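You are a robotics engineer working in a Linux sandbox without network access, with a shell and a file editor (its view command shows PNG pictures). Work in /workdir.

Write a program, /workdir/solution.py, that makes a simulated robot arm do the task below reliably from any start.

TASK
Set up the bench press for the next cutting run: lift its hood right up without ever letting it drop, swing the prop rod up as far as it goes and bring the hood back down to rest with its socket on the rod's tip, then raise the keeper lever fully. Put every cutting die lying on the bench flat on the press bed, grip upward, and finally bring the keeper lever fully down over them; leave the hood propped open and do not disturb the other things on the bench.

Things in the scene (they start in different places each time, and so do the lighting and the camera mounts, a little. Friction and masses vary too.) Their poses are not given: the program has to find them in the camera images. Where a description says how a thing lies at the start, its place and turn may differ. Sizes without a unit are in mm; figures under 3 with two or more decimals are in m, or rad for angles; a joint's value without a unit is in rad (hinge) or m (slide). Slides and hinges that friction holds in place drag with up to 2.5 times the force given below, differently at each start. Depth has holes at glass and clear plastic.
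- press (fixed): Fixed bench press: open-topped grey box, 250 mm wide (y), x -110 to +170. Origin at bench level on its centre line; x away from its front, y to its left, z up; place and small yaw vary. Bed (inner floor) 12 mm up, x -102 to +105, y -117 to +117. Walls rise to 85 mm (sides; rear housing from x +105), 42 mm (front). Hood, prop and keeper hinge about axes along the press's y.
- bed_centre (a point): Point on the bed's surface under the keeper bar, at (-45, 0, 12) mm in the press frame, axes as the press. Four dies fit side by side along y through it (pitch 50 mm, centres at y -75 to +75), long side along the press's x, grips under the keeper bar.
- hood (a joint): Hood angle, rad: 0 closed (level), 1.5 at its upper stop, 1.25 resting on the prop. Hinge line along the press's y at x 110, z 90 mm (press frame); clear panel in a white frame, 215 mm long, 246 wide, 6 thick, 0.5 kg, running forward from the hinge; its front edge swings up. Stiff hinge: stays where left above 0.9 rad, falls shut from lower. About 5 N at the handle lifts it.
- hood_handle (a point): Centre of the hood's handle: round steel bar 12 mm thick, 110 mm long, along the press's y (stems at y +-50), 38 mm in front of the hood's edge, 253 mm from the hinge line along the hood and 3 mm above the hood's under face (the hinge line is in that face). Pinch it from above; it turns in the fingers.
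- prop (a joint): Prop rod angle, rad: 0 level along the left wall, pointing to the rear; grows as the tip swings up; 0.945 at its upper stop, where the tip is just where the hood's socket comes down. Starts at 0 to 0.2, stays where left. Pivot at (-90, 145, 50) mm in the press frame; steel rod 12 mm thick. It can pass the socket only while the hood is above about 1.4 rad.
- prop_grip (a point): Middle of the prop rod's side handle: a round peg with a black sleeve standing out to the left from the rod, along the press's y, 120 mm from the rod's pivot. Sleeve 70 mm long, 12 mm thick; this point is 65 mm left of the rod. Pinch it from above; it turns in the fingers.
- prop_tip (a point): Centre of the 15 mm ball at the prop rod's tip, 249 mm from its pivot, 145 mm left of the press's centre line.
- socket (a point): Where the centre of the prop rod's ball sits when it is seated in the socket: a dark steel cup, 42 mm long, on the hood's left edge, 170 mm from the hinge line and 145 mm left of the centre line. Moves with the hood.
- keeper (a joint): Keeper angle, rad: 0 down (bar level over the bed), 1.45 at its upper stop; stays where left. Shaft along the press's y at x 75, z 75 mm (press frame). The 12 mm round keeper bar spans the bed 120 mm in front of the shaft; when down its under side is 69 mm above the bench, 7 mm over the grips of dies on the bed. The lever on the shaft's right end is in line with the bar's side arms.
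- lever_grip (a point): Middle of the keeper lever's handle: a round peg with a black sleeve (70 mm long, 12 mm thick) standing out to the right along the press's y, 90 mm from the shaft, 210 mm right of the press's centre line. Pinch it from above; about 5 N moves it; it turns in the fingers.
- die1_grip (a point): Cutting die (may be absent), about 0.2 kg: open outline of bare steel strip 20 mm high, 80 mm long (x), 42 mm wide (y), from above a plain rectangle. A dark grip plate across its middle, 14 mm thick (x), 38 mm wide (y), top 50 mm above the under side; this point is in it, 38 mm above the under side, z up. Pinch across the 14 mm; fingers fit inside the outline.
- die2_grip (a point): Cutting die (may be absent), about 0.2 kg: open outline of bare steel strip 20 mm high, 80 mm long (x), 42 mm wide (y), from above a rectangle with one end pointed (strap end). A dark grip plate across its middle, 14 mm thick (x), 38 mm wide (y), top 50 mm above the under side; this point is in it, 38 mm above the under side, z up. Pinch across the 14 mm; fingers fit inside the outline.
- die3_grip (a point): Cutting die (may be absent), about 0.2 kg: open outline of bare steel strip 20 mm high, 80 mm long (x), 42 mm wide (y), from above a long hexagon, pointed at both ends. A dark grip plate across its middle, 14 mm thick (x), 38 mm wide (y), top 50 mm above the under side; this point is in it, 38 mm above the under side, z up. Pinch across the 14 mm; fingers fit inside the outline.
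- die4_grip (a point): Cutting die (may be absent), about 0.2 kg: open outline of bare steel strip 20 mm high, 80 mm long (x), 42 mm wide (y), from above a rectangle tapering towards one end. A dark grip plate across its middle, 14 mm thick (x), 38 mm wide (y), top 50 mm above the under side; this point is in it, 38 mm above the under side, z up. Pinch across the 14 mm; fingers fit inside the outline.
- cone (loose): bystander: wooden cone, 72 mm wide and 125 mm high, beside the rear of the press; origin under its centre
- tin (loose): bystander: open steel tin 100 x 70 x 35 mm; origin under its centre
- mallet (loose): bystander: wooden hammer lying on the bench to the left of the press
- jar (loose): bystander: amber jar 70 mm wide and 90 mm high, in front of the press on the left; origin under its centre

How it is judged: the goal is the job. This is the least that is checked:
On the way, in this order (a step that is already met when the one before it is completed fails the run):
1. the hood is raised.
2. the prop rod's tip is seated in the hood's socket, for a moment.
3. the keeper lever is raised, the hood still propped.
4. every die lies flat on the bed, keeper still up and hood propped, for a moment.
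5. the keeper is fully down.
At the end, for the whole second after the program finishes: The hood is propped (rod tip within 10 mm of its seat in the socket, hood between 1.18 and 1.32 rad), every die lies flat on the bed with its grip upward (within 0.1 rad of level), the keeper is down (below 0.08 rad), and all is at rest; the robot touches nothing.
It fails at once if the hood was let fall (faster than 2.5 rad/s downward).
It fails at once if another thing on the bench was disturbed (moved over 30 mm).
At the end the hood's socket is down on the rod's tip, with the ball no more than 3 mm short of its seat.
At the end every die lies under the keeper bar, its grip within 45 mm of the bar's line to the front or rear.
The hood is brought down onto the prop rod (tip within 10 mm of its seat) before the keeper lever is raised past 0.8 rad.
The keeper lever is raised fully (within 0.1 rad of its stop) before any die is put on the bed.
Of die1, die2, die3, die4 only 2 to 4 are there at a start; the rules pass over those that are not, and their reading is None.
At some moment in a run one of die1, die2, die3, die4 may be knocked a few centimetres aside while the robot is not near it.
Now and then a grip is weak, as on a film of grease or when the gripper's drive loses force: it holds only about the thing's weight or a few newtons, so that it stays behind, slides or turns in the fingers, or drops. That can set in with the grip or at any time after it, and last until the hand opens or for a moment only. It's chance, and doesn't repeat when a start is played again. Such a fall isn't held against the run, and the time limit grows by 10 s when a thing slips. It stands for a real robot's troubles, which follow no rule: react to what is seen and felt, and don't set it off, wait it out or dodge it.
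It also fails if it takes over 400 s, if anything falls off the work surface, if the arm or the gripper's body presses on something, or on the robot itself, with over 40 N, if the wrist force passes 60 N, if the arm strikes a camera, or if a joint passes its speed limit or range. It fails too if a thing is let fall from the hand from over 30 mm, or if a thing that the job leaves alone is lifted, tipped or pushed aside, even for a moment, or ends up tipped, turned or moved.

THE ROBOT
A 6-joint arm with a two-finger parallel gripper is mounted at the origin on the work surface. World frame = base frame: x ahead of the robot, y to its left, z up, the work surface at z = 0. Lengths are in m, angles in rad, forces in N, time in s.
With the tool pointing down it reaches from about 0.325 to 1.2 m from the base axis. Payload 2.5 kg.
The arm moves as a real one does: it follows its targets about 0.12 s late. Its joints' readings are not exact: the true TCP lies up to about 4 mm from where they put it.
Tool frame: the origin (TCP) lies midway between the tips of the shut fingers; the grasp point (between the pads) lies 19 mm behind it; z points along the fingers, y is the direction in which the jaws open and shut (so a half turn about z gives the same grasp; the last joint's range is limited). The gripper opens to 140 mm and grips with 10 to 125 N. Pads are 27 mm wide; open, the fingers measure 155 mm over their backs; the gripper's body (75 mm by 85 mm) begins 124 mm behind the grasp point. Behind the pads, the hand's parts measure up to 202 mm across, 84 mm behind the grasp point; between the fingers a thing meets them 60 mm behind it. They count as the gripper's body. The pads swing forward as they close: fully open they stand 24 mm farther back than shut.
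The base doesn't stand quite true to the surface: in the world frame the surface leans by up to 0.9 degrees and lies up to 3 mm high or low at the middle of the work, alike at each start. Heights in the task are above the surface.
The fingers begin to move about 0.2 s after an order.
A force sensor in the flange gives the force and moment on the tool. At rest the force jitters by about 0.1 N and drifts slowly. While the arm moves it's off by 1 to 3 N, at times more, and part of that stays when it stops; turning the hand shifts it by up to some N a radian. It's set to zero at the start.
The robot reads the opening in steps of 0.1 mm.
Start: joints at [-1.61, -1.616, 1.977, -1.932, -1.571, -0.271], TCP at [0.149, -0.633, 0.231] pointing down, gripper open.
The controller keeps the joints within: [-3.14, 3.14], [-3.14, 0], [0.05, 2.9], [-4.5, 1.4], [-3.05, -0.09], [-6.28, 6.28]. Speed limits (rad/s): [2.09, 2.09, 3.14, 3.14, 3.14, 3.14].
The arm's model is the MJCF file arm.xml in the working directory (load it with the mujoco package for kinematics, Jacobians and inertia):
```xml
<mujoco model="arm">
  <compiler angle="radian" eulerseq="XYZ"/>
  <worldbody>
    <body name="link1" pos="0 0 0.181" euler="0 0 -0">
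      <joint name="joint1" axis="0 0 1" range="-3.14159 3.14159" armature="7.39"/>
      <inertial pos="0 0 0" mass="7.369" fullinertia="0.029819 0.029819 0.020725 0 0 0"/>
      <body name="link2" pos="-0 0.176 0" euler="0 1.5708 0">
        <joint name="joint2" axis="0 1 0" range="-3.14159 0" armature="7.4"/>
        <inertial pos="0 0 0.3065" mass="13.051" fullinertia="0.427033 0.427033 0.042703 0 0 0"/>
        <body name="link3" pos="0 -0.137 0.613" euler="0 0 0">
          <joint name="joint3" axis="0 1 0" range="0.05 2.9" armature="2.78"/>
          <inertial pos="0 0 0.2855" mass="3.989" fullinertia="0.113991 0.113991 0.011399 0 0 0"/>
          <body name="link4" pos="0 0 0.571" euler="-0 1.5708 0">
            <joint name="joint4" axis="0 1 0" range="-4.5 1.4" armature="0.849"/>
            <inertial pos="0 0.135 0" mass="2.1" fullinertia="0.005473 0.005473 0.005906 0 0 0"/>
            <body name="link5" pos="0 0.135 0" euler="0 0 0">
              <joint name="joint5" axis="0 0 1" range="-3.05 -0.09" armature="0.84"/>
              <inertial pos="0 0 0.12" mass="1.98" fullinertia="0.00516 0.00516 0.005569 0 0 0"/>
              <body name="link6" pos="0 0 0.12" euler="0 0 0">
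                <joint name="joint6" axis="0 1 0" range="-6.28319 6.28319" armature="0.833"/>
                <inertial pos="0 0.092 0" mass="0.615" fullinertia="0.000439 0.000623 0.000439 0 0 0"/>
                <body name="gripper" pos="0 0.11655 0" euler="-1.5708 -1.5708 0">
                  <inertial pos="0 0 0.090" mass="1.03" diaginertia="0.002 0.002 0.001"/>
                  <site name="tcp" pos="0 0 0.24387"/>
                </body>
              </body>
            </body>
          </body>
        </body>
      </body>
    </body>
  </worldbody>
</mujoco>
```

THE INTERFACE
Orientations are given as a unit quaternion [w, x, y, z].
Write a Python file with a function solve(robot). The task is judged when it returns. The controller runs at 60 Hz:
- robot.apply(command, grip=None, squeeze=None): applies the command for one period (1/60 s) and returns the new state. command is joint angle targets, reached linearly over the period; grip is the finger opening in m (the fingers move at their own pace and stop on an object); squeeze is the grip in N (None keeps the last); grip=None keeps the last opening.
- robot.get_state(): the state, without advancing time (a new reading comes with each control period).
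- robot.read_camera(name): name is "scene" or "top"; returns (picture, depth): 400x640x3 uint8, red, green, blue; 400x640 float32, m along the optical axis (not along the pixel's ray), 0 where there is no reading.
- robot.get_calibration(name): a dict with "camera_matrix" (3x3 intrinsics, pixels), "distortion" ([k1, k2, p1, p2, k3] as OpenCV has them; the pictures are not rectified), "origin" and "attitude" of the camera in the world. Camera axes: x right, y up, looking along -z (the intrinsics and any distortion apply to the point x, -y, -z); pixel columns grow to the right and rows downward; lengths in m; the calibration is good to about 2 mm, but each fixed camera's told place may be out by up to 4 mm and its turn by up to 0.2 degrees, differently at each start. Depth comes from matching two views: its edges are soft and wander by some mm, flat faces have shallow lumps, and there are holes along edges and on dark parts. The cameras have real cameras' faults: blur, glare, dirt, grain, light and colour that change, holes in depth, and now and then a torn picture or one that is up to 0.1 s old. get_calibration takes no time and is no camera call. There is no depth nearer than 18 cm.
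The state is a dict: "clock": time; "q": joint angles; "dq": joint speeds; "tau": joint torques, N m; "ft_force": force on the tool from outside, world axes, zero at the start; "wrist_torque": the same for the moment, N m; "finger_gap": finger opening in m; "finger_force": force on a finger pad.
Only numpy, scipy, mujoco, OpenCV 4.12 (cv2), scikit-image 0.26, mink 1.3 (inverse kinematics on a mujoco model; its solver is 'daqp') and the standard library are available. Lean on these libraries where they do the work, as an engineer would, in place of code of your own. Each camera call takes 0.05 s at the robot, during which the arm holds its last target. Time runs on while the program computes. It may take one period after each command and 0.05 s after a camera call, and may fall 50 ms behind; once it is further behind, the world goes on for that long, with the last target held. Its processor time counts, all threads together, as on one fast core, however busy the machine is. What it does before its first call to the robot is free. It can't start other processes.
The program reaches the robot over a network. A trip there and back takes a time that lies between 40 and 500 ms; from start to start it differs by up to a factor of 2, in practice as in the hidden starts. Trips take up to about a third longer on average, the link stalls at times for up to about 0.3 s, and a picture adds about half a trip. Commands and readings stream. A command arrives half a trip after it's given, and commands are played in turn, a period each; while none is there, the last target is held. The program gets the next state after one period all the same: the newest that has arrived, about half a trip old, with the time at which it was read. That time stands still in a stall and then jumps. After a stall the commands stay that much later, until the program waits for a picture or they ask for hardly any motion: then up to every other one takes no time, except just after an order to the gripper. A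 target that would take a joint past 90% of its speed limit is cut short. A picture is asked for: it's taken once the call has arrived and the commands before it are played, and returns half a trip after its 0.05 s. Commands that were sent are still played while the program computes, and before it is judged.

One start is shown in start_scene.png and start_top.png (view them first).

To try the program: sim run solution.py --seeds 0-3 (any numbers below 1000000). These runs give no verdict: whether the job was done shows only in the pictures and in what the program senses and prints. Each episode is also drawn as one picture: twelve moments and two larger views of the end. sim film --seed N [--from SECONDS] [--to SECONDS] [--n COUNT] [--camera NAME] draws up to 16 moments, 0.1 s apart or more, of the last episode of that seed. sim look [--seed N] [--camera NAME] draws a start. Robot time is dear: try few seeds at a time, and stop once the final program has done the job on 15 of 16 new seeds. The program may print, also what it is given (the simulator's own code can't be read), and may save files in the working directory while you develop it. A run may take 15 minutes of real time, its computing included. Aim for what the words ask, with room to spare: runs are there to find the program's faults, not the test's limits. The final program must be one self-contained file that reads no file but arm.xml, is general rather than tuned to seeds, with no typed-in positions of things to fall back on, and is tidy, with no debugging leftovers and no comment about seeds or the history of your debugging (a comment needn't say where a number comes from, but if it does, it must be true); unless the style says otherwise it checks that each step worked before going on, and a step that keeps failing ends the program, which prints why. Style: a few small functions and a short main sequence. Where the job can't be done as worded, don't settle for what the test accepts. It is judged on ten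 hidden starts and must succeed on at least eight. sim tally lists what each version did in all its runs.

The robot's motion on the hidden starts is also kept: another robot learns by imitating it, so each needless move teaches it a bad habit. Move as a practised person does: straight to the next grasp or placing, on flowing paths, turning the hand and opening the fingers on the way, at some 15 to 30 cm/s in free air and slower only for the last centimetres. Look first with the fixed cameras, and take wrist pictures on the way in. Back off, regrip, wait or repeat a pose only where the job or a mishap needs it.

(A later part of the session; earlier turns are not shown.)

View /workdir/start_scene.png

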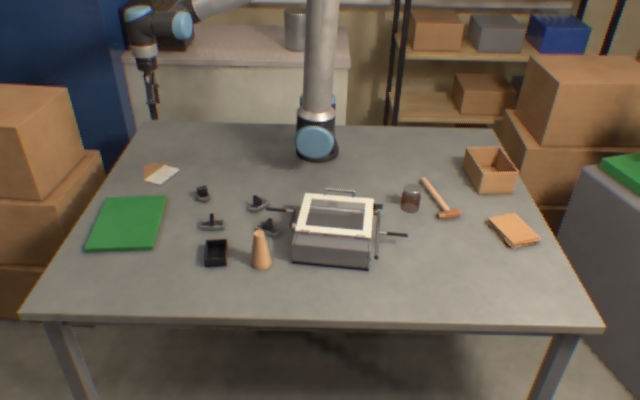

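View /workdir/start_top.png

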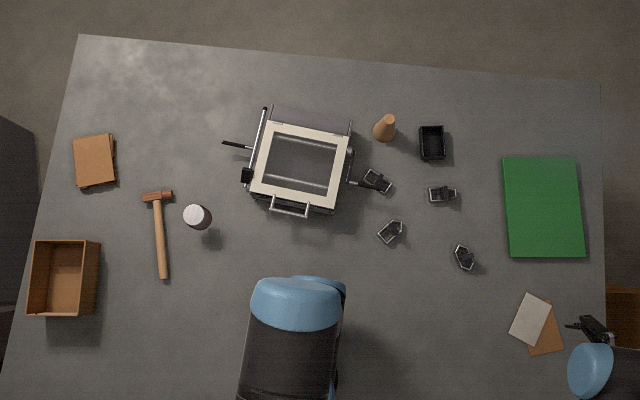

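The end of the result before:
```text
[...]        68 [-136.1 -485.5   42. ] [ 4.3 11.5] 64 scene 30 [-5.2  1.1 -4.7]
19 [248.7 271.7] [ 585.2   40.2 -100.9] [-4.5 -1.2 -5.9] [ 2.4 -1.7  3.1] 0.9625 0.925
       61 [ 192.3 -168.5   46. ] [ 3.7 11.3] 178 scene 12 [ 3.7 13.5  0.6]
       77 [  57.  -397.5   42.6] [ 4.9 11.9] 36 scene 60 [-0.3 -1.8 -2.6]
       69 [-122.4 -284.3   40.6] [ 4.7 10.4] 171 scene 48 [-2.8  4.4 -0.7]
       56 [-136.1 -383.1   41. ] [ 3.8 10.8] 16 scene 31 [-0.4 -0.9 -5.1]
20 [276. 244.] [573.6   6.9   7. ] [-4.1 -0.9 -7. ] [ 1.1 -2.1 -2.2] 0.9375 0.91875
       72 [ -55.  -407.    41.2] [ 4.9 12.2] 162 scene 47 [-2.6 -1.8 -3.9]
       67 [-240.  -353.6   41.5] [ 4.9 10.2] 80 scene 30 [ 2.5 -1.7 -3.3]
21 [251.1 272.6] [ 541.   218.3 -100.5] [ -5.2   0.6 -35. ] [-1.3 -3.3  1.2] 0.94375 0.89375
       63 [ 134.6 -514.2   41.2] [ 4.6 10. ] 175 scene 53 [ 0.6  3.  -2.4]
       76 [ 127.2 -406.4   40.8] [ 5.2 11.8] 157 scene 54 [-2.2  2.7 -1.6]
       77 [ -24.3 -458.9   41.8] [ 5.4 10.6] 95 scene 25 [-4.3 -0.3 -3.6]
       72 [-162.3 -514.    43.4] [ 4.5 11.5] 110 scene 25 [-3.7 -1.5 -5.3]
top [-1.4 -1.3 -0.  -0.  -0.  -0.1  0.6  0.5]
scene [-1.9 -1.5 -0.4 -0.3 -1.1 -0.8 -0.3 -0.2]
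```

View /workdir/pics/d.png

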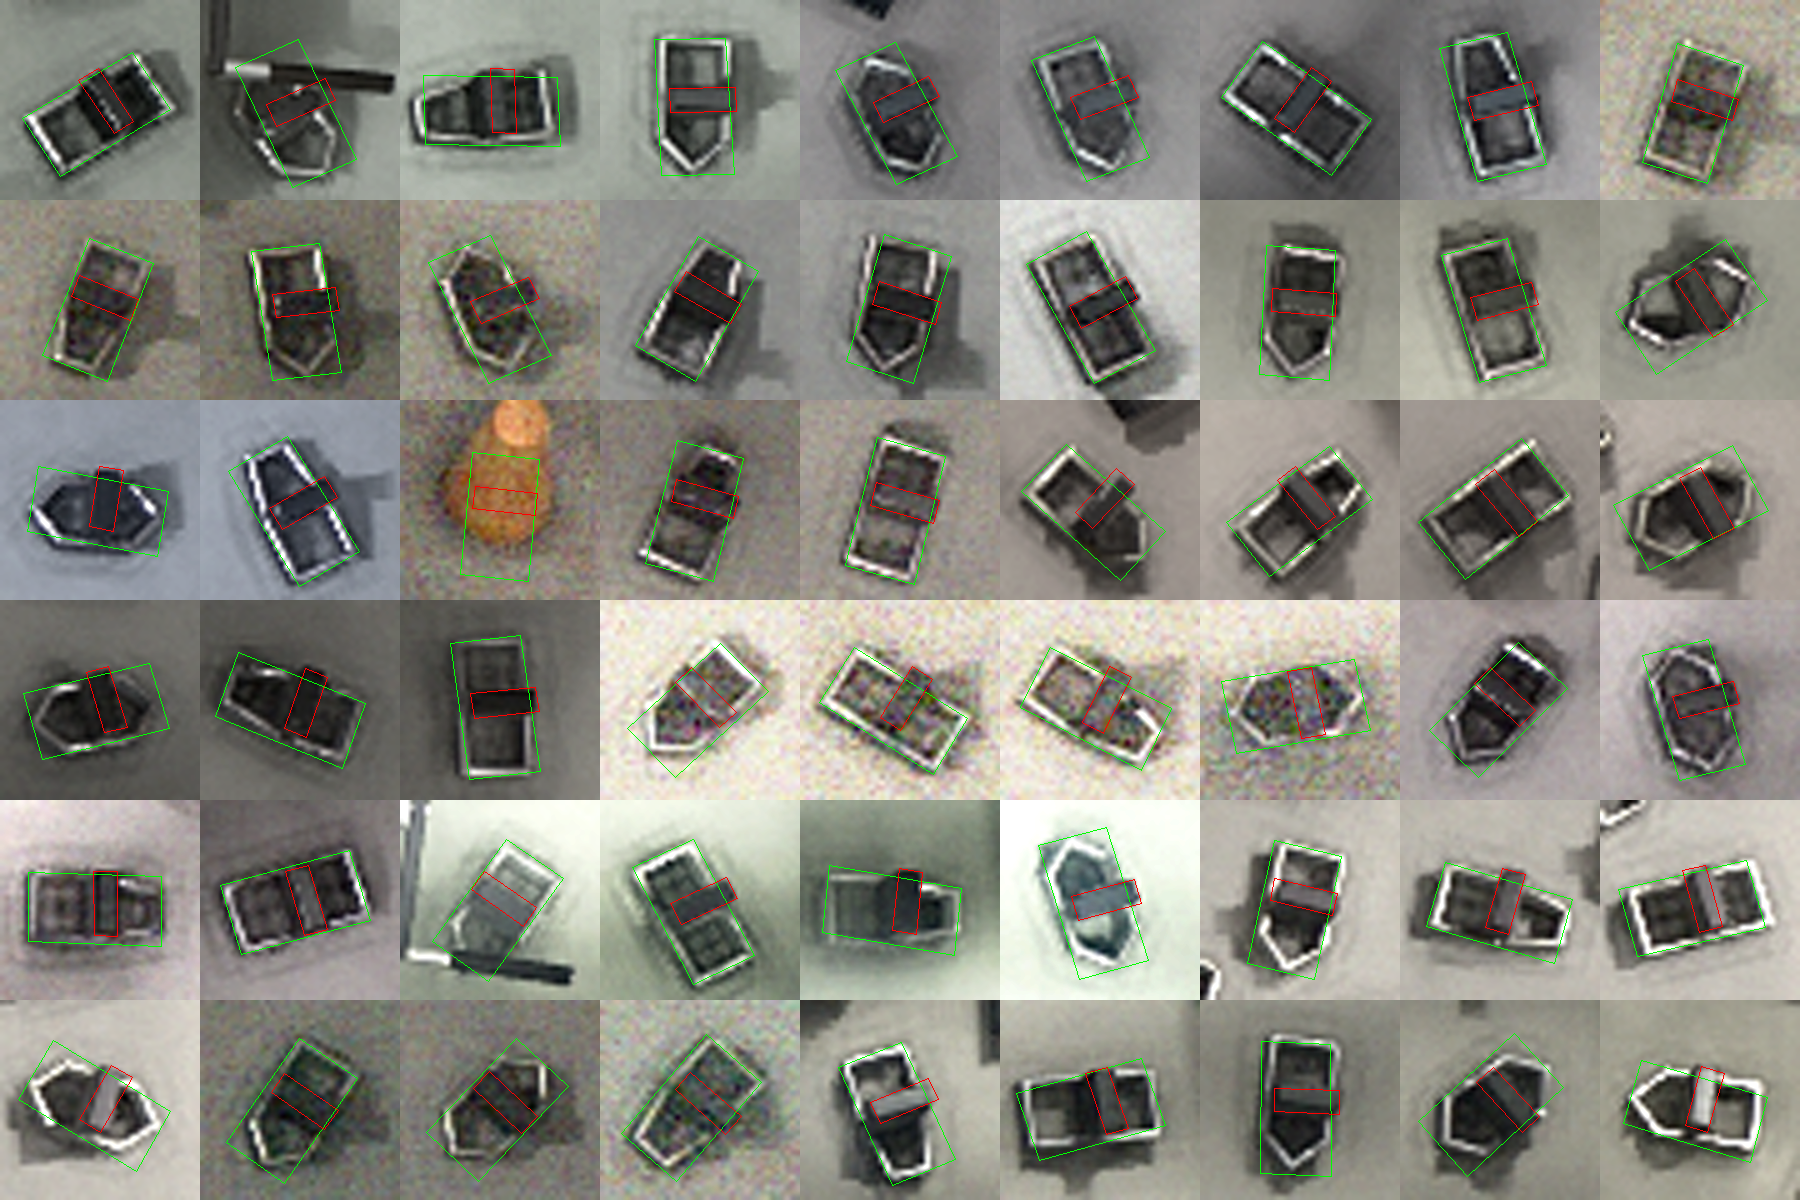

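```bash
cd /workdir; cat > e1b.py <<'E'
import mujoco,pickle
class Arm:
    def __init__(s,robot,R,t):
        s.robot,s.R,s.t=robot,R,t;s.m=mujoco.MjModel.from_xml_path('arm.xml');s.d=mujoco.MjData(s.m)
        s.state=robot.get_state();s.q=s.state['q'].copy();p,M=s.fk(s.q);M=R.T@M
        s.pose=np.r_[R.T@(p-t)-.019*M[:,2],np.arctan2(M[1,1],M[0,1]),0];s.log=[];s.tag=0
    def fk(s,q):
        s.d.qpos[:]=q;mujoco.mj_kinematics(s.m,s.d);return s.d.site_xpos[0].copy(),s.d.site_xmat[0].reshape(3,3).copy()
    def step(s,pose,grip=None,sq=None):
        M=s.R@rot('z',pose[3])@rot('x',pose[4])@np.array([[0,1,0],[1,0,0],[0,0,-1.]]);p=s.t+s.R@pose[:3]+.019*M[:,2];J=np.zeros((6,6))
        for i in range(2):
            a,A=s.fk(s.q);mujoco.mj_comPos(s.m,s.d);mujoco.mj_jacSite(s.m,s.d,J[:3],J[3:],0)
            s.q=s.q+np.linalg.solve(J,np.r_[p-a,Rotation.from_matrix(M@A.T).as_rotvec()])
        s.pose=pose;st=s.state=s.robot.apply(s.q,grip,sq);a,A=s.fk(st['q'])
        s.log.append(np.r_[st['clock'],pose[:3],s.R.T@(a-.019*A[:,2]-s.t),s.R.T@st['ft_force'],st['finger_gap'],st['finger_force'],s.R.T@st['wrist_torque']])
    def move(s,legs,grip=None):
        P=[s.pose]
        for p,v in legs:
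            d=np.array(p)-P[-1];n=int(60*max(np.linalg.norm(d[:3])/v,abs(d[3:]).max()/1.2))+1
            P+=list(np.linspace(P[-1],p,n+1)[1:])
        s.play(P,grip)
    def play(s,P,grip=None):
        w=np.hanning(27);P=ndimage.convolve1d(np.pad(P,((13,13),(0,0)),'edge'),w/w.sum(),axis=0,mode='nearest')
        for p in P:s.step(p,grip)
    def wait(s,t,grip=None,sq=None):
        for i in range(int(t*60)):s.step(s.pose,grip,sq)
def solve(robot):
    C={n:Camera(robot.get_calibration(n)) for n in('top','scene')};F={n:robot.read_camera(n) for n in C}
    pl={n:plane(C[n],F[n][1]) for n in C};lean=np.mean([p[0] for p in pl.values()],0);L=Rotation.from_rotvec(lean).as_matrix()
    for n,c in C.items():
        c.R=Rotation.from_rotvec(lean-pl[n][0]).as_matrix()@c.R
        c.rebase(L,MID);c.origin+=MID
        c.scale=c.origin[2]/(c.origin[2]-plane(c,F[n][1])[1])
    p0,sz=coarse(C['top'],F['top'][1]);o={}
    for n,c in C.items():
        o[n],r=fine(c,F[n][0],p0);c.rebase(rot('z',o[n][2]),np.r_[o[n][:2],0])
    p=(o['top']+o['scene'])/2;p[0]=o['top'][0]
    a=Arm(robot,L@rot('z',p[2]),MID+L@(np.r_[p[:2],0]-MID));print(a.pose)
    yaw=np.round((a.pose[3]+1)/np.pi)*np.pi
    hood=lambda t:np.array([.11-.253*np.cos(t)+.003*np.sin(t),0,.09+.253*np.sin(t)+.003*np.cos(t),yaw,0])
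    prop=lambda t:np.array([-.09+.12*np.cos(t),.21,.05+.12*np.sin(t),yaw,0])
    lev=lambda t:np.array([.075-.09*np.cos(t),-.21,.075+.09*np.sin(t),yaw,0])
    U=np.array([0,0,1,0,0.]);pics=[]
    def snap():pics.append((a.pose,{n:robot.read_camera(n) for n in C}))
    def swing(f,t0,t1,T,via,dz=-.003):
        a.move([(v,.28) for v in via]+[(f(t0)+.05*U,.25),(f(t0)+dz*U,.1)],.036)
        a.wait(1.5,0,15);a.play([f(t)+dz*U for t in np.linspace(t0,t1,int(T*60))]);a.wait(1);a.wait(.8,.036);snap()
    try:
        swing(hood,0,1.51,3,[hood(0)+.1*U])
        swing(prop,.1,.975,1.5,[a.pose+.06*U,[.0,.21,.38,yaw,0]],-.006)
        swing(hood,1.5,1.24,1.2,[[-.02,.21,.38,yaw,0],hood(1.5)+.06*U])
        swing(lev,0,1.48,2,[a.pose+.06*U,[-.015,-.21,.37,yaw,0]],-.006)
        d=np.array([-.1577,-.3078,.042,yaw-.26,0]);b=np.array([-.045,.027,.054,yaw,0])
        a.move([(a.pose+.05*U,.2),(d+.15*U,.28),(d+.04*U,.25),(d,.1)],.044);a.wait(1.2,0,20);snap()
        a.move([(d+.115*U,.2),(b+.1*U,.28),(b+.01*U,.15),(b-.005*U,.01)]);a.wait(.8);a.wait(.8,.04);snap()
        a.move([(b+.1*U,.2)]);snap()
        a.move([([-.045,-.2,.22,yaw,0],.2)]);snap()
        swing(lev,1.45,-.04,2,[],0)
    finally:
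        pickle.dump((np.array(a.log),pics,{n:vars(c) for n,c in C.items()}),open('data/e1.pkl','wb'))
E
cat per.py e1b.py > e1.py; sim run e1.py --seeds 3; python -c "import matplotlib; print('mpl')"; ls pics
```

```text
seed 3: stopped at 7.53 s: the force at the wrist passed 60 N (7.53 s)
  peaks (forces smoothed over 0.04 s; joint_speed as a share of its limit): {'wrist_N': 60.4, 'joint_speed': 0.39}
  printed:
    [-0.43067798 -0.71941801  0.25491032 -2.92897046  0.        ]
seed 3 drawn, picture: /workdir/pics/film_23_3.png
1 run
all.png
d.png
film_23_3.png
scene0.png
scene1.png
scene2.png
top0.png
top1.png
top2.png
Traceback (most recent call last):
  File "<string>", line 1, in <module>
    import matplotlib; print('mpl')
    ^^^^^^^^^^^^^^^^^
ModuleNotFoundError: No module named 'matplotlib'
```

View /workdir/pics/film_23_3.png

```bash
cd /workdir; cat > lg.py <<'E'
import pickle,sys,numpy as np
L=pickle.load(open(sys.argv[1],'rb'))[0];a,b,k=float(sys.argv[2]),float(sys.argv[3]),int(sys.argv[4])
for r in L[(L[:,0]>=a)&(L[:,0]<=b)][::k]:print("%6.2f cmd %6.1f %6.1f %6.1f  at %6.1f %6.1f %6.1f  F %5.1f %5.1f %5.1f gap %5.1f ff %5.1f"%(r[0],*r[1:7]*1e3,*r[7:10],r[10]*1e3,r[11]))
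E
python lg.py data/e1.pkl 6.3 8 2
```

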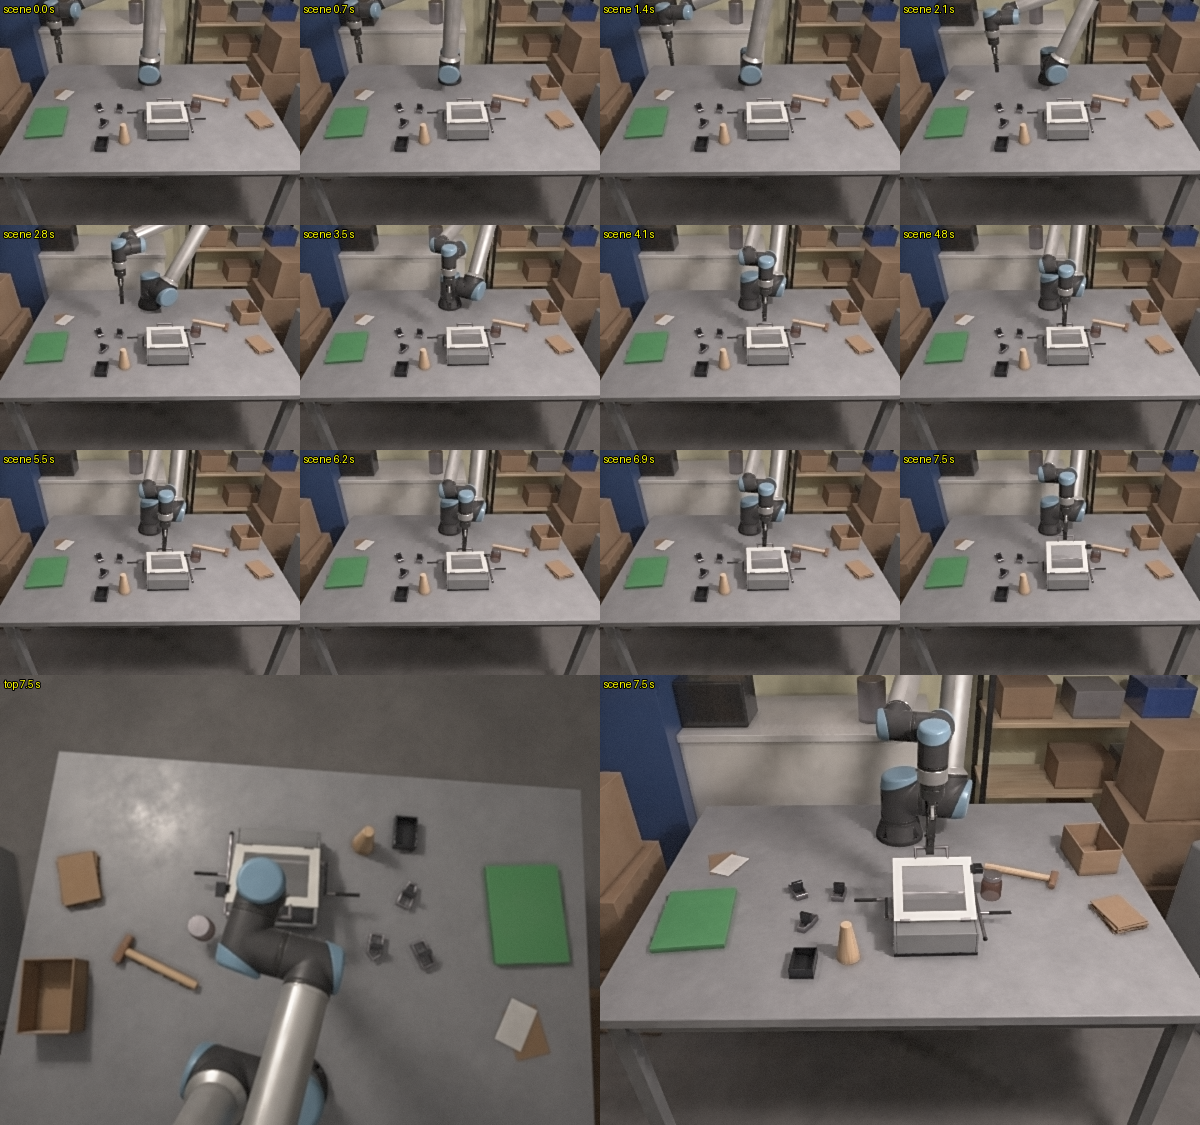

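```text
  6.30 cmd -142.5    0.0  101.4  at -144.2    0.0   89.6  F -27.9  -0.9  26.9 gap  12.0 ff  14.5
  6.33 cmd -142.2    0.0  105.1  at -144.2    0.0   89.7  F -28.0  -0.8  25.6 gap  11.8 ff  14.5
  6.36 cmd -141.8    0.0  109.2  at -144.3    0.0   89.7  F -27.7  -0.8  23.9 gap  11.7 ff  14.5
  6.39 cmd -141.4    0.0  113.4  at -144.5    0.0   89.9  F -25.7  -1.2  18.0 gap  11.4 ff  14.5
  6.42 cmd -141.0    0.0  117.6  at -144.6    0.1   90.2  F -17.0  -3.0   1.4 gap  11.3 ff  14.6
  6.46 cmd -140.4    0.0  121.9  at -144.7    0.1   90.8  F -10.0  -4.1  -5.7 gap  11.3 ff  14.6
  6.49 cmd -139.8    0.0  126.1  at -144.7    0.1   92.0  F -10.9  -4.2  -6.1 gap  11.3 ff  14.7
  6.54 cmd -139.1    0.0  130.3  at -144.6    0.1   95.0  F -12.3  -3.8  -5.9 gap  11.3 ff  14.7
  6.58 cmd -138.3    0.0  134.5  at -144.5    0.1   97.7  F -12.7  -3.5  -5.6 gap  11.3 ff  14.7
  6.59 cmd -137.5    0.0  138.7  at -144.4    0.1   99.2  F -12.7  -3.6  -4.6 gap  11.3 ff  14.7
  6.62 cmd -136.6    0.0  142.9  at -144.2    0.1  102.6  F -14.3  -2.6  -4.8 gap  11.3 ff  14.8
  6.67 cmd -135.6    0.0  147.0  at -143.8    0.1  108.0  F -17.1  -3.6  -4.3 gap  11.3 ff  14.9
  6.71 cmd -134.5    0.0  151.1  at -143.5    0.1  111.7  F -17.6  -3.4  -5.0 gap  11.3 ff  14.9
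  6.73 cmd -133.4    0.0  155.3  at -143.2    0.1  114.5  F -17.8  -3.7  -4.0 gap  11.3 ff  14.9
  6.77 cmd -132.2    0.0  159.4  at -142.7    0.1  118.5  F -18.3  -3.3  -3.4 gap  11.3 ff  15.0
  6.80 cmd -131.0    0.0  163.4  at -142.2    0.1  122.5  F -20.7  -4.7  -3.9 gap  11.3 ff  15.1
  6.84 cmd -129.7    0.0  167.5  at -141.4    0.1  127.4  F -22.7  -3.9  -3.8 gap  11.3 ff  15.2
  6.88 cmd -128.3    0.0  171.5  at -140.8    0.1  131.2  F -22.8  -4.6  -2.6 gap  11.3 ff  15.2
  6.89 cmd -126.8    0.0  175.5  at -140.5    0.1  133.2  F -22.7  -4.6  -3.2 gap  11.3 ff  15.3
  6.92 cmd -125.3    0.0  179.5  at -139.7    0.1  137.1  F -24.4  -4.5  -1.4 gap  11.3 ff  15.4
  6.96 cmd -123.7    0.0  183.5  at -138.9    0.1  141.2  F -25.9  -3.8  -0.7 gap  11.3 ff  15.6
  6.97 cmd -122.0    0.0  187.4  at -138.7    0.1  142.2  F -26.0  -3.5  -0.6 gap  11.3 ff  15.6
  6.99 cmd -120.3    0.0  191.3  at -138.0    0.1  145.2  F -25.8  -5.2  -0.3 gap  11.3 ff  15.7
  7.03 cmd -118.5    0.0  195.2  at -137.0    0.1  149.3  F -28.0  -5.9   0.7 gap  11.3 ff  15.9
  7.12 cmd -116.7    0.0  199.0  at -134.0    0.1  160.4  F -31.9  -4.4   2.7 gap  11.3 ff  16.8
  7.13 cmd -114.7    0.0  202.8  at -133.3    0.1  162.4  F -32.7  -4.5   2.0 gap  11.3 ff  17.0
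  7.17 cmd -112.7    0.0  206.6  at -132.1    0.1  166.4  F -35.8  -5.0   4.8 gap  11.3 ff  17.8
  7.20 cmd -110.7    0.0  210.3  at -130.7    0.1  170.4  F -36.8  -4.7   6.7 gap  11.3 ff  18.6
  7.21 cmd -108.6    0.0  214.0  at -130.4    0.1  171.4  F -36.8  -3.7   6.8 gap  11.3 ff  18.9
  7.23 cmd -106.4    0.0  217.7  at -129.3    0.1  174.4  F -38.0  -5.6   7.3 gap  11.3 ff  19.5
  7.27 cmd -104.2    0.0  221.3  at -127.8    0.1  178.4  F -41.5  -4.7   8.8 gap  11.3 ff  20.5
  7.32 cmd -101.9    0.0  224.9  at -125.5    0.1  184.3  F -44.9  -4.4  11.3 gap  11.3 ff  22.0
  7.32 cmd  -99.5    0.0  228.5  at -125.5    0.1  184.3  F -44.9  -4.4  11.3 gap  11.3 ff  22.0
  7.42 cmd  -97.1    0.0  232.0  at -120.4    0.1  195.9  F -50.8  -3.8  16.2 gap  11.3 ff  25.4
```

```bash
cd /workdir; python lg.py data/e1.pkl 4.3 5.7 2;python lg.py data/e1.pkl 5.7 6.3 8
```

```text
  4.32 cmd -143.0    0.0   91.3  at -143.0    0.0  120.6  F   0.1  -0.7  -0.7 gap  36.0 ff   0.0
  4.35 cmd -143.0    0.0   90.6  at -143.0   -0.0  117.3  F  -0.7  -1.7  -0.9 gap  36.0 ff   0.0
  4.38 cmd -143.0    0.0   90.2  at -143.0   -0.0  113.9  F  -1.0  -1.6  -0.2 gap  36.0 ff   0.0
  4.42 cmd -143.0    0.0   90.0  at -143.0   -0.0  110.6  F  -0.1   0.0  -0.2 gap  36.0 ff   0.0
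  4.45 cmd -143.0    0.0   90.0  at -143.0   -0.0  107.4  F  -0.8  -0.6   0.5 gap  36.0 ff   0.0
  4.48 cmd -143.0    0.0   90.0  at -142.9   -0.0  104.3  F   0.1  -0.1   0.2 gap  36.0 ff   0.0
  4.52 cmd -143.0    0.0   90.0  at -142.9   -0.0  101.3  F  -0.6  -0.1  -1.1 gap  36.0 ff   0.0
  4.54 cmd -143.0    0.0   90.0  at -143.0   -0.0   99.2  F  -0.7  -0.2  -1.2 gap  36.0 ff   0.0
  4.58 cmd -143.0    0.0   90.0  at -143.1    0.0   96.7  F  -0.3  -0.1  -0.8 gap  36.0 ff   0.0
  4.61 cmd -143.0    0.0   90.0  at -143.1    0.0   94.7  F   0.5  -0.3  -0.6 gap  36.0 ff   0.0
  4.66 cmd -143.0    0.0   90.0  at -143.2    0.0   92.4  F  -0.1   0.1  -0.9 gap  36.0 ff   0.0
  4.69 cmd -143.0    0.0   90.0  at -143.2    0.0   91.5  F   0.0  -0.2  -0.9 gap  36.0 ff   0.0
  4.70 cmd -143.0    0.0   90.0  at -143.2    0.0   91.3  F  -0.3  -0.0  -0.3 gap  36.0 ff   0.0
  4.71 cmd -143.0    0.0   90.0  at -143.2    0.0   91.1  F  -0.1   0.1  -1.3 gap  36.0 ff   0.0
  4.74 cmd -143.0    0.0   90.0  at -143.2    0.0   90.6  F  -0.3  -0.2  -0.8 gap  36.0 ff   0.0
  4.78 cmd -143.0    0.0   90.0  at -143.1    0.0   90.3  F  -0.7  -0.3  -1.1 gap  36.0 ff   0.0
  4.86 cmd -143.0    0.0   90.0  at -143.1    0.0   90.1  F  -0.4   0.2  -0.1 gap  36.0 ff   0.0
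  4.88 cmd -143.0    0.0   90.0  at -143.0    0.0   90.0  F  -0.3   0.4  -0.4 gap  36.0 ff   0.0
  4.91 cmd -143.0    0.0   90.0  at -143.0    0.0   90.0  F  -0.8   0.3  -0.4 gap  35.1 ff   0.0
  4.96 cmd -143.0    0.0   90.0  at -143.0    0.0   90.0  F  -0.6  -0.1  -0.3 gap  24.0 ff   0.0
  4.99 cmd -143.0    0.0   90.0  at -143.0    0.0   90.0  F  -1.4   0.3   1.1 gap  15.8 ff   1.3
  5.03 cmd -143.0    0.0   90.0  at -144.0    0.0   89.6  F -29.1  -0.5  29.8 gap  12.4 ff  14.7
  5.07 cmd -143.0    0.0   90.0  at -144.1   -0.0   89.6  F -27.7  -0.5  28.0 gap  12.2 ff  14.5
  5.10 cmd -143.0    0.0   90.0  at -144.2    0.0   89.6  F -27.9  -0.7  27.4 gap  12.1 ff  14.5
  5.13 cmd -143.0    0.0   90.0  at -144.2    0.0   89.6  F -27.8  -0.9  27.1 gap  12.0 ff  14.5
  5.17 cmd -143.0    0.0   90.0  at -144.2    0.0   89.6  F -28.0  -0.6  26.7 gap  12.0 ff  14.5
  5.17 cmd -143.0    0.0   90.0  at -144.2    0.0   89.6  F -28.0  -0.6  26.7 gap  12.0 ff  14.5
  5.18 cmd -143.0    0.0   90.0  at -144.2    0.0   89.6  F -27.9  -0.5  26.7 gap  12.0 ff  14.5
  5.22 cmd -143.0    0.0   90.0  at -144.2    0.0   89.6  F -28.3  -0.5  26.7 gap  12.0 ff  14.5
  5.30 cmd -143.0    0.0   90.0  at -144.2    0.0   89.6  F -28.2  -0.7  26.7 gap  12.0 ff  14.5
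  5.33 cmd -143.0    0.0   90.0  at -144.2    0.0   89.6  F -27.7  -0.5  26.8 gap  12.0 ff  14.5
  5.35 cmd -143.0    0.0   90.0  at -144.2    0.0   89.6  F -27.6  -0.4  26.6 gap  12.0 ff  14.5
  5.38 cmd -143.0    0.0   90.0  at -144.2    0.0   89.6  F -27.8  -0.7  26.7 gap  12.0 ff  14.5
  5.42 cmd -143.0    0.0   90.0  at -144.2    0.0   89.6  F -28.2  -0.3  26.9 gap  12.0 ff  14.5
  5.46 cmd -143.0    0.0   90.0  at -144.2    0.0   89.6  F -28.0  -0.8  27.1 gap  12.0 ff  14.5
  5.48 cmd -143.0    0.0   90.0  at -144.2    0.0   89.6  F -28.0  -0.9  27.0 gap  12.0 ff  14.5
  5.52 cmd -143.0    0.0   90.0  at -144.2    0.0   89.6  F -28.0   0.0  27.0 gap  12.0 ff  14.5
  5.55 cmd -143.0    0.0   90.0  at -144.2    0.0   89.6  F -27.9  -0.9  26.8 gap  12.0 ff  14.5
  5.58 cmd -143.0    0.0   90.0  at -144.2    0.0   89.6  F -27.9  -0.5  26.8 gap  12.0 ff  14.5
  5.62 cmd -143.0    0.0   90.0  at -144.2    0.0   89.6  F -27.9  -0.6  26.6 gap  12.0 ff  14.5
  5.67 cmd -143.0    0.0   90.0  at -144.2    0.0   89.6  F -28.1  -0.8  27.3 gap  12.0 ff  14.5
  5.70 cmd -143.0    0.0   90.0  at -144.2    0.0   89.6  F -28.0  -0.5  26.6 gap  12.0 ff  14.5
  5.70 cmd -143.0    0.0   90.0  at -144.2    0.0   89.6  F -28.0  -0.5  26.6 gap  12.0 ff  14.5
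  5.83 cmd -143.0    0.0   90.0  at -144.2    0.0   89.6  F -27.7  -0.9  26.8 gap  12.0 ff  14.5
  5.95 cmd -143.0    0.0   90.0  at -144.2    0.0   89.6  F -27.8  -0.6  27.0 gap  12.0 ff  14.5
  6.10 cmd -143.0    0.0   90.1  at -144.2    0.0   89.6  F -28.0  -0.8  26.8 gap  12.0 ff  14.5
  6.20 cmd -142.9    0.0   94.1  at -144.2    0.0   89.6  F -27.8  -0.6  27.2 gap  12.0 ff  14.5
```

```bash
cd /workdir; python - <<'E'
s=open('e1b.py').read()
i=s.index("    def swing(");j=s.index("    try:")
s=s[:i]+'''    X=np.array([1,0,0,0,0.]);sh=np.zeros(5)
    def swing(f,t0,t1,T,via,dz=-.003):
        a.move([(v,.28) for v in via]+[(f(t0)+sh+.05*U,.25),(f(t0)+sh+dz*U,.1)],.036)
        a.wait(.8,0,10)
        F=a.R.T@a.state['ft_force'];dx=np.sign(F[0])*max(0,a.state['finger_gap']-.0115)/2+F[0]/15000
        print('pinch',a.state['clock'],F,a.state['finger_gap'],dx)
        a.move([(a.pose+dx*X,.02)]);a.wait(.4,0,18);sh[0]+=dx
        off=a.pose-f(t0);sg=np.sign(t1-t0);r=np.linalg.norm(f(.001)-f(0))/.001
        th=np.r_[np.linspace(t0,t1-sg*.003/r,int(T*60)),np.linspace(t1-sg*.003/r,t1+sg*.007/r,150)]
        w=np.hanning(27);th=ndimage.convolve1d(np.pad(th,13,'edge'),w/w.sum(),mode='nearest')
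        for i,t in enumerate(th):
            tan=(f(t+.001)-f(t))/.001/r;rad=np.array([tan[2],0,-tan[0],0,0]);F=a.R.T@a.state['ft_force']
            off=off+rad*(F@rad[:3])*.00008/60
            a.step(f(t)+off+.006*(t-t0)*U)
            if i%10==0:print("%.2f th %.3f Fr %5.1f Ft %5.1f Fy %5.1f off %.1f %.1f gap %.1f ff %.1f"%(a.state['clock'],t,F@rad[:3],-sg*F@tan[:3],F[1],off[0]*1e3,off[2]*1e3,a.state['finger_gap']*1e3,a.state['finger_force']))
            if i>T*60+30 and -sg*F@tan[:3]>22:print('stop',t,a.state['clock']);break
        a.wait(.8,.036);snap()
'''+s[j:]
s=s.replace("0,1.51,3,","0,1.5,4,").replace(".975,1.5",".945,2").replace("1.5,1.24","1.5,1.25").replace("1.48,2","1.45,2.5").replace("-.04,2","0,2.5")
open('e1b.py','w').write(s)
E
cat per.py e1b.py > e1.py; sim run e1.py --seeds 3
```

```text
seed 3: stopped at 40.50 s: the force at the wrist passed 60 N (40.5 s)
  peaks (forces smoothed over 0.04 s; joint_speed as a share of its limit): {'wrist_N': 60.41, 'joint_speed': 0.39}
  printed:
    [-0.43067798 -0.71941801  0.25491032 -2.92897046  0.        ]
    pinch 5.3 [-18.65353213  -0.77022946  16.31570999] 0.01311 -0.0020485688088136174
    6.25 th 0.000 Fr   0.6 Ft   1.2 Fy  -0.9 off -2.0 -3.0 gap 10.8 ff 22.6
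    6.42 th 0.005 Fr   1.2 Ft   1.2 Fy  -0.5 off -2.0 -3.0 gap 10.8 ff 22.6
    6.59 th 0.044 Fr   1.0 Ft   1.3 Fy  -0.6 off -2.0 -3.0 gap 10.8 ff 22.6
    6.77 th 0.106 Fr   4.8 Ft   5.3 Fy  -0.8 off -2.0 -3.0 gap 10.8 ff 22.2
    6.92 th 0.168 Fr   4.0 Ft   6.2 Fy  -2.2 off -1.9 -3.0 gap 10.8 ff 22.1
    7.12 th 0.230 Fr   2.6 Ft   6.5 Fy  -3.4 off -1.9 -3.0 gap 10.8 ff 21.9
    7.23 th 0.293 Fr   2.4 Ft   7.1 Fy  -1.9 off -1.9 -3.0 gap 10.8 ff 21.8
    7.45 th 0.355 Fr   1.1 Ft   7.4 Fy  -2.0 off -1.8 -3.0 gap 10.8 ff 21.6
    7.62 th 0.417 Fr   1.2 Ft   6.3 Fy  -2.7 off -1.8 -3.0 gap 10.8 ff 21.4
    7.76 th 0.479 Fr  -1.7 Ft   6.9 Fy  -1.9 off -1.8 -3.0 gap 10.8 ff 21.4
    7.95 th 0.542 Fr  -3.6 Ft   5.7 Fy  -1.4 off -1.9 -3.0 gap 10.8 ff 21.2
    8.11 th 0.604 Fr  -3.3 Ft   6.4 Fy  -1.7 off -1.9 -3.0 gap 10.8 ff 21.3
    8.28 th 0.666 Fr  -5.4 Ft   7.6 Fy  -0.6 off -1.9 -3.0 gap 10.8 ff 21.2
    8.45 th 0.729 Fr  -4.6 Ft   6.0 Fy  -1.5 off -2.0 -2.9 gap 10.8 ff 21.0
    8.59 th 0.791 Fr  -2.8 Ft   5.7 Fy  -0.5 off -2.0 -2.9 gap 10.8 ff 20.9
    8.78 th 0.853 Fr  -3.1 Ft   6.5 Fy   0.3 off -2.1 -2.8 gap 10.8 ff 20.7
    8.93 th 0.915 Fr  -2.7 Ft   6.1 Fy  -0.2 off -2.1 -2.8 gap 10.8 ff 20.6
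    9.12 th 0.978 Fr  -1.1 Ft   5.1 Fy   0.9 off -2.1 -2.8 gap 10.8 ff 20.4
    9.28 th 1.040 Fr  -1.2 Ft   5.7 Fy   1.0 off -2.1 -2.8 gap 10.8 ff 20.2
    9.40 th 1.102 Fr  -0.5 Ft   5.0 Fy   1.0 off -2.1 -2.8 gap 10.8 ff 20.0
    9.62 th 1.164 Fr  -0.4 Ft   4.8 Fy   1.9 off -2.1 -2.8 gap 10.8 ff 19.8
    9.78 th 1.227 Fr   0.2 Ft   3.7 Fy   3.0 off -2.1 -2.8 gap 10.8 ff 19.7
    9.95 th 1.289 Fr  -0.5 Ft   4.7 Fy   2.4 off -2.1 -2.8 gap 10.8 ff 19.5
    10.11 th 1.351 Fr   2.0 Ft   3.1 Fy   4.3 off -2.1 -2.8 gap 10.8 ff 19.4
    10.26 th 1.413 Fr   2.2 Ft   3.8 Fy   3.0 off -2.1 -2.8 gap 10.8 ff 19.2
    10.43 th 1.469 Fr   2.8 Ft   4.1 Fy   5.2 off -2.1 -2.9 gap 10.8 ff 19.1
    10.59 th 1.490 Fr   2.1 Ft   3.9 Fy   5.8 off -2.1 -2.9 gap 10.8 ff 19.0
    10.78 th 1.493 Fr   1.6 Ft   3.0 Fy   5.8 off -2.1 -2.9 gap 10.8 ff 18.8
    10.92 th 1.495 Fr  -0.0 Ft   3.0 Fy   6.0 off -2.1 -2.9 gap 10.8 ff 18.9
    11.08 th 1.498 Fr   0.8 Ft   2.6 Fy   6.4 off -2.1 -2.9 gap 10.8 ff 18.8
    11.27 th 1.501 Fr   0.6 Ft   3.6 Fy   6.3 off -2.1 -2.9 gap 10.8 ff 18.8
    11.42 th 1.503 Fr   1.0 Ft   3.1 Fy   6.2 off -2.1 -2.9 gap 10.8 ff 18.8
    11.60 th 1.506 Fr   1.2 Ft   3.8 Fy   6.4 off -2.1 -2.9 gap 10.8 ff 18.8
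    11.78 th 1.509 Fr  -4.1 Ft  11.2 Fy   5.6 off -2.1 -2.9 gap 10.8 ff 19.2
    11.92 th 1.511 Fr  -6.7 Ft  16.3 Fy   6.0 off -2.1 -2.9 gap 10.8 ff 19.6
    stop 1.5128117905282001 12.0333
    pinch 17.475 [-2.8222107  -0.10591944  1.41629479] 0.010925 -0.00018814737992599865
    18.36 th 0.100 Fr  -0.9 Ft  -0.0 Fy   0.1 off -2.2 -6.0 gap 10.5 ff 18.3
    18.51 th 0.105 Fr  -0.9 Ft  -0.1 Fy  -0.3 off -2.2 -6.0 gap 10.5 ff 18.3
    18.70 th 0.149 Fr  -0.6 Ft   0.4 Fy   0.2 off -2.3 -6.0 gap 10.5 ff 18.3
    18.85 th 0.217 Fr   2.0 Ft   6.0 Fy   0.8 off -2.3 -6.0 gap 10.5 ff 18.0
    19.02 th 0.286 Fr   2.7 Ft   8.0 Fy   0.2 off -2.2 -6.0 gap 10.5 ff 18.0
    19.18 th 0.355 Fr   5.4 Ft   9.0 Fy  -1.0 off -2.2 -6.0 gap 10.5 ff 18.0
    19.37 th 0.424 Fr   7.3 Ft   8.0 Fy  -1.0 off -2.1 -5.9 gap 10.5 ff 18.1
    19.51 th 0.493 Fr   9.0 Ft  10.1 Fy  -1.9 off -2.0 -5.9 gap 10.5 ff 18.1
    19.70 th 0.562 Fr  12.1 Ft   9.3 Fy  -0.4 off -1.9 -5.8 gap 10.5 ff 18.2
    19.81 th 0.631 Fr  12.4 Ft  10.5 Fy  -2.6 off -1.7 -5.7 gap 10.5 ff 18.3
    20.03 th 0.699 Fr  13.7 Ft   9.1 Fy  -1.6 off -1.6 -5.6 gap 10.5 ff 18.4
    20.16 th 0.768 Fr  13.7 Ft  11.0 Fy  -2.9 off -1.5 -5.5 gap 10.5 ff 18.4
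    20.37 th 0.837 Fr  15.1 Ft  10.1 Fy  -2.3 off -1.3 -5.4 gap 10.5 ff 18.5
    20.53 th 0.899 Fr  17.8 Ft  10.5 Fy  -3.9 off -1.2 -5.2 gap 10.5 ff 18.6
    20.70 th 0.924 Fr  19.3 Ft   9.7 Fy  -5.2 off -1.0 -5.0 gap 10.5 ff 18.7
    20.82 th 0.930 Fr  19.7 Ft   9.5 Fy  -5.1 off -0.9 -4.8 gap 10.5 ff 18.6
    21.00 th 0.935 Fr  20.5 Ft   8.7 Fy  -4.8 off -0.7 -4.6 gap 10.5 ff 18.6
    21.16 th 0.941 Fr  20.0 Ft   8.4 Fy  -5.0 off -0.6 -4.3 gap 10.5 ff 18.5
    21.34 th 0.946 Fr  19.5 Ft   8.3 Fy  -4.9 off -0.4 -4.1 gap 10.5 ff 18.4
    21.53 th 0.952 Fr  18.6 Ft   8.7 Fy  -4.6 off -0.3 -3.9 gap 10.5 ff 18.3
    21.67 th 0.957 Fr  17.0 Ft   8.3 Fy  -5.3 off -0.1 -3.7 gap 10.5 ff 18.3
    21.82 th 0.963 Fr  16.9 Ft   8.0 Fy  -5.1 off 0.0 -3.5 gap 10.5 ff 18.2
    22.01 th 0.969 Fr  15.4 Ft   8.3 Fy  -4.3 off 0.1 -3.4 gap 10.5 ff 18.1
    22.17 th 0.974 Fr  15.0 Ft   8.0 Fy  -5.0 off 0.2 -3.2 gap 10.5 ff 18.1
    22.32 th 0.980 Fr  14.5 Ft   7.8 Fy  -4.0 off 0.4 -3.0 gap 10.5 ff 18.0
    22.52 th 0.985 Fr  13.5 Ft   6.8 Fy  -4.2 off 0.5 -2.9 gap 10.5 ff 17.9
    22.69 th 0.991 Fr  12.4 Ft   6.9 Fy  -5.0 off 0.6 -2.7 gap 10.5 ff 17.9
    22.85 th 0.997 Fr  11.8 Ft   7.8 Fy  -4.1 off 0.6 -2.6 gap 10.5 ff 17.8
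    23.02 th 1.002 Fr  11.8 Ft   7.7 Fy  -4.5 off 0.7 -2.5 gap 10.5 ff 17.8
    23.18 th 1.003 Fr  11.0 Ft   7.9 Fy  -3.9 off 0.8 -2.3 gap 10.5 ff 17.7
    pinch 28.2083 [-1.17558983 -1.98238794  0.55094688] 0.01127 -7.837265504477764e-05
    29.08 th 1.500 Fr  -0.5 Ft  -0.3 Fy  -1.7 off -2.3 -3.0 gap 10.9 ff 20.2
    29.23 th 1.497 Fr  -0.2 Ft  -0.3 Fy  -1.3 off -2.3 -3.0 gap 10.9 ff 20.2
    29.43 th 1.476 Fr  -0.1 Ft   0.1 Fy  -1.4 off -2.3 -3.0 gap 10.9 ff 20.2
    29.60 th 1.443 Fr   0.7 Ft   3.0 Fy  -1.0 off -2.3 -3.0 gap 10.9 ff 20.1
    29.77 th 1.409 Fr   0.3 Ft   3.9 Fy  -1.0 off -2.3 -3.0 gap 10.9 ff 20.2
    29.93 th 1.376 Fr  -2.7 Ft   5.2 Fy  -2.2 off -2.3 -3.0 gap 10.9 ff 20.3
    30.10 th 1.342 Fr  -1.8 Ft   2.8 Fy  -1.3 off -2.3 -3.0 gap 10.9 ff 20.4
    30.23 th 1.309 Fr  -1.9 Ft   2.8 Fy  -2.1 off -2.3 -2.9 gap 10.9 ff 20.5
    30.40 th 1.277 Fr  -1.4 Ft   2.8 Fy  -2.9 off -2.3 -2.9 gap 10.9 ff 20.6
    30.57 th 1.261 Fr  -1.5 Ft   2.6 Fy  -3.4 off -2.3 -2.9 gap 10.9 ff 20.7
    30.75 th 1.258 Fr  -2.5 Ft   2.8 Fy  -3.5 off -2.3 -2.9 gap 10.9 ff 20.8
    30.89 th 1.255 Fr  -2.2 Ft   2.8 Fy  -3.4 off -2.4 -2.8 gap 10.9 ff 20.8
    31.10 th 1.253 Fr  -1.6 Ft   2.8 Fy  -3.1 off -2.4 -2.8 gap 10.9 ff 20.8
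    31.22 th 1.250 Fr  -1.8 Ft   3.0 Fy  -2.9 off -2.4 -2.8 gap 10.9 ff 20.8
    31.43 th 1.247 Fr  -1.3 Ft   2.2 Fy  -3.0 off -2.4 -2.8 gap 10.9 ff 20.7
    31.57 th 1.245 Fr  -0.6 Ft   2.1 Fy  -2.8 off -2.4 -2.8 gap 10.9 ff 20.7
    31.75 th 1.242 Fr  -0.7 Ft   2.8 Fy  -3.8 off -2.4 -2.8 gap 10.9 ff 20.7
    31.93 th 1.239 Fr   0.4 Ft   5.7 Fy  -3.2 off -2.4 -2.8 gap 10.9 ff 20.7
    32.10 th 1.237 Fr   2.1 Ft   7.6 Fy  -2.9 off -2.4 -2.8 gap 10.9 ff 20.6
    32.27 th 1.234 Fr   2.9 Ft  10.0 Fy  -2.7 off -2.4 -2.8 gap 10.9 ff 20.6
    32.42 th 1.231 Fr   4.0 Ft  12.1 Fy  -3.1 off -2.4 -2.8 gap 10.9 ff 20.6
    32.59 th 1.229 Fr   5.0 Ft  15.3 Fy  -3.2 off -2.3 -2.9 gap 10.9 ff 20.7
    32.77 th 1.226 Fr   5.5 Ft  18.3 Fy  -2.3 off -2.3 -3.0 gap 10.9 ff 20.8
    32.91 th 1.224 Fr   6.7 Ft  21.6 Fy  -2.4 off -2.3 -3.1 gap 10.9 ff 20.9
    stop 1.222987773937519 32.9583
    pinch 38.2167 [12.41279092  0.4286481  -5.87456773] 0.01127 0.0008275193945429638
    39.14 th 0.000 Fr   3.4 Ft  -1.4 Fy   0.8 off -1.5 -6.0 gap 10.8 ff 17.6
    39.31 th 0.007 Fr   3.2 Ft  -1.2 Fy   1.0 off -1.4 -6.0 gap 10.8 ff 17.6
    39.42 th 0.068 Fr   2.7 Ft  -1.3 Fy   0.9 off -1.4 -6.0 gap 10.8 ff 17.6
    39.58 th 0.162 Fr   8.1 Ft   6.5 Fy  -1.6 off -1.3 -6.0 gap 10.7 ff 17.5
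    39.80 th 0.257 Fr  12.1 Ft   8.7 Fy  -2.5 off -1.2 -6.0 gap 10.7 ff 17.6
    39.97 th 0.352 Fr  17.1 Ft   7.3 Fy  -2.1 off -1.0 -6.1 gap 10.7 ff 17.7
    40.14 th 0.447 Fr  25.9 Ft   6.0 Fy  -0.8 off -0.8 -6.2 gap 10.7 ff 18.3
    40.27 th 0.542 Fr  38.4 Ft   4.1 Fy  -0.4 off -0.4 -6.4 gap 10.7 ff 19.0
seed 3 drawn, picture: /workdir/pics/film_24_3.png
1 run
```

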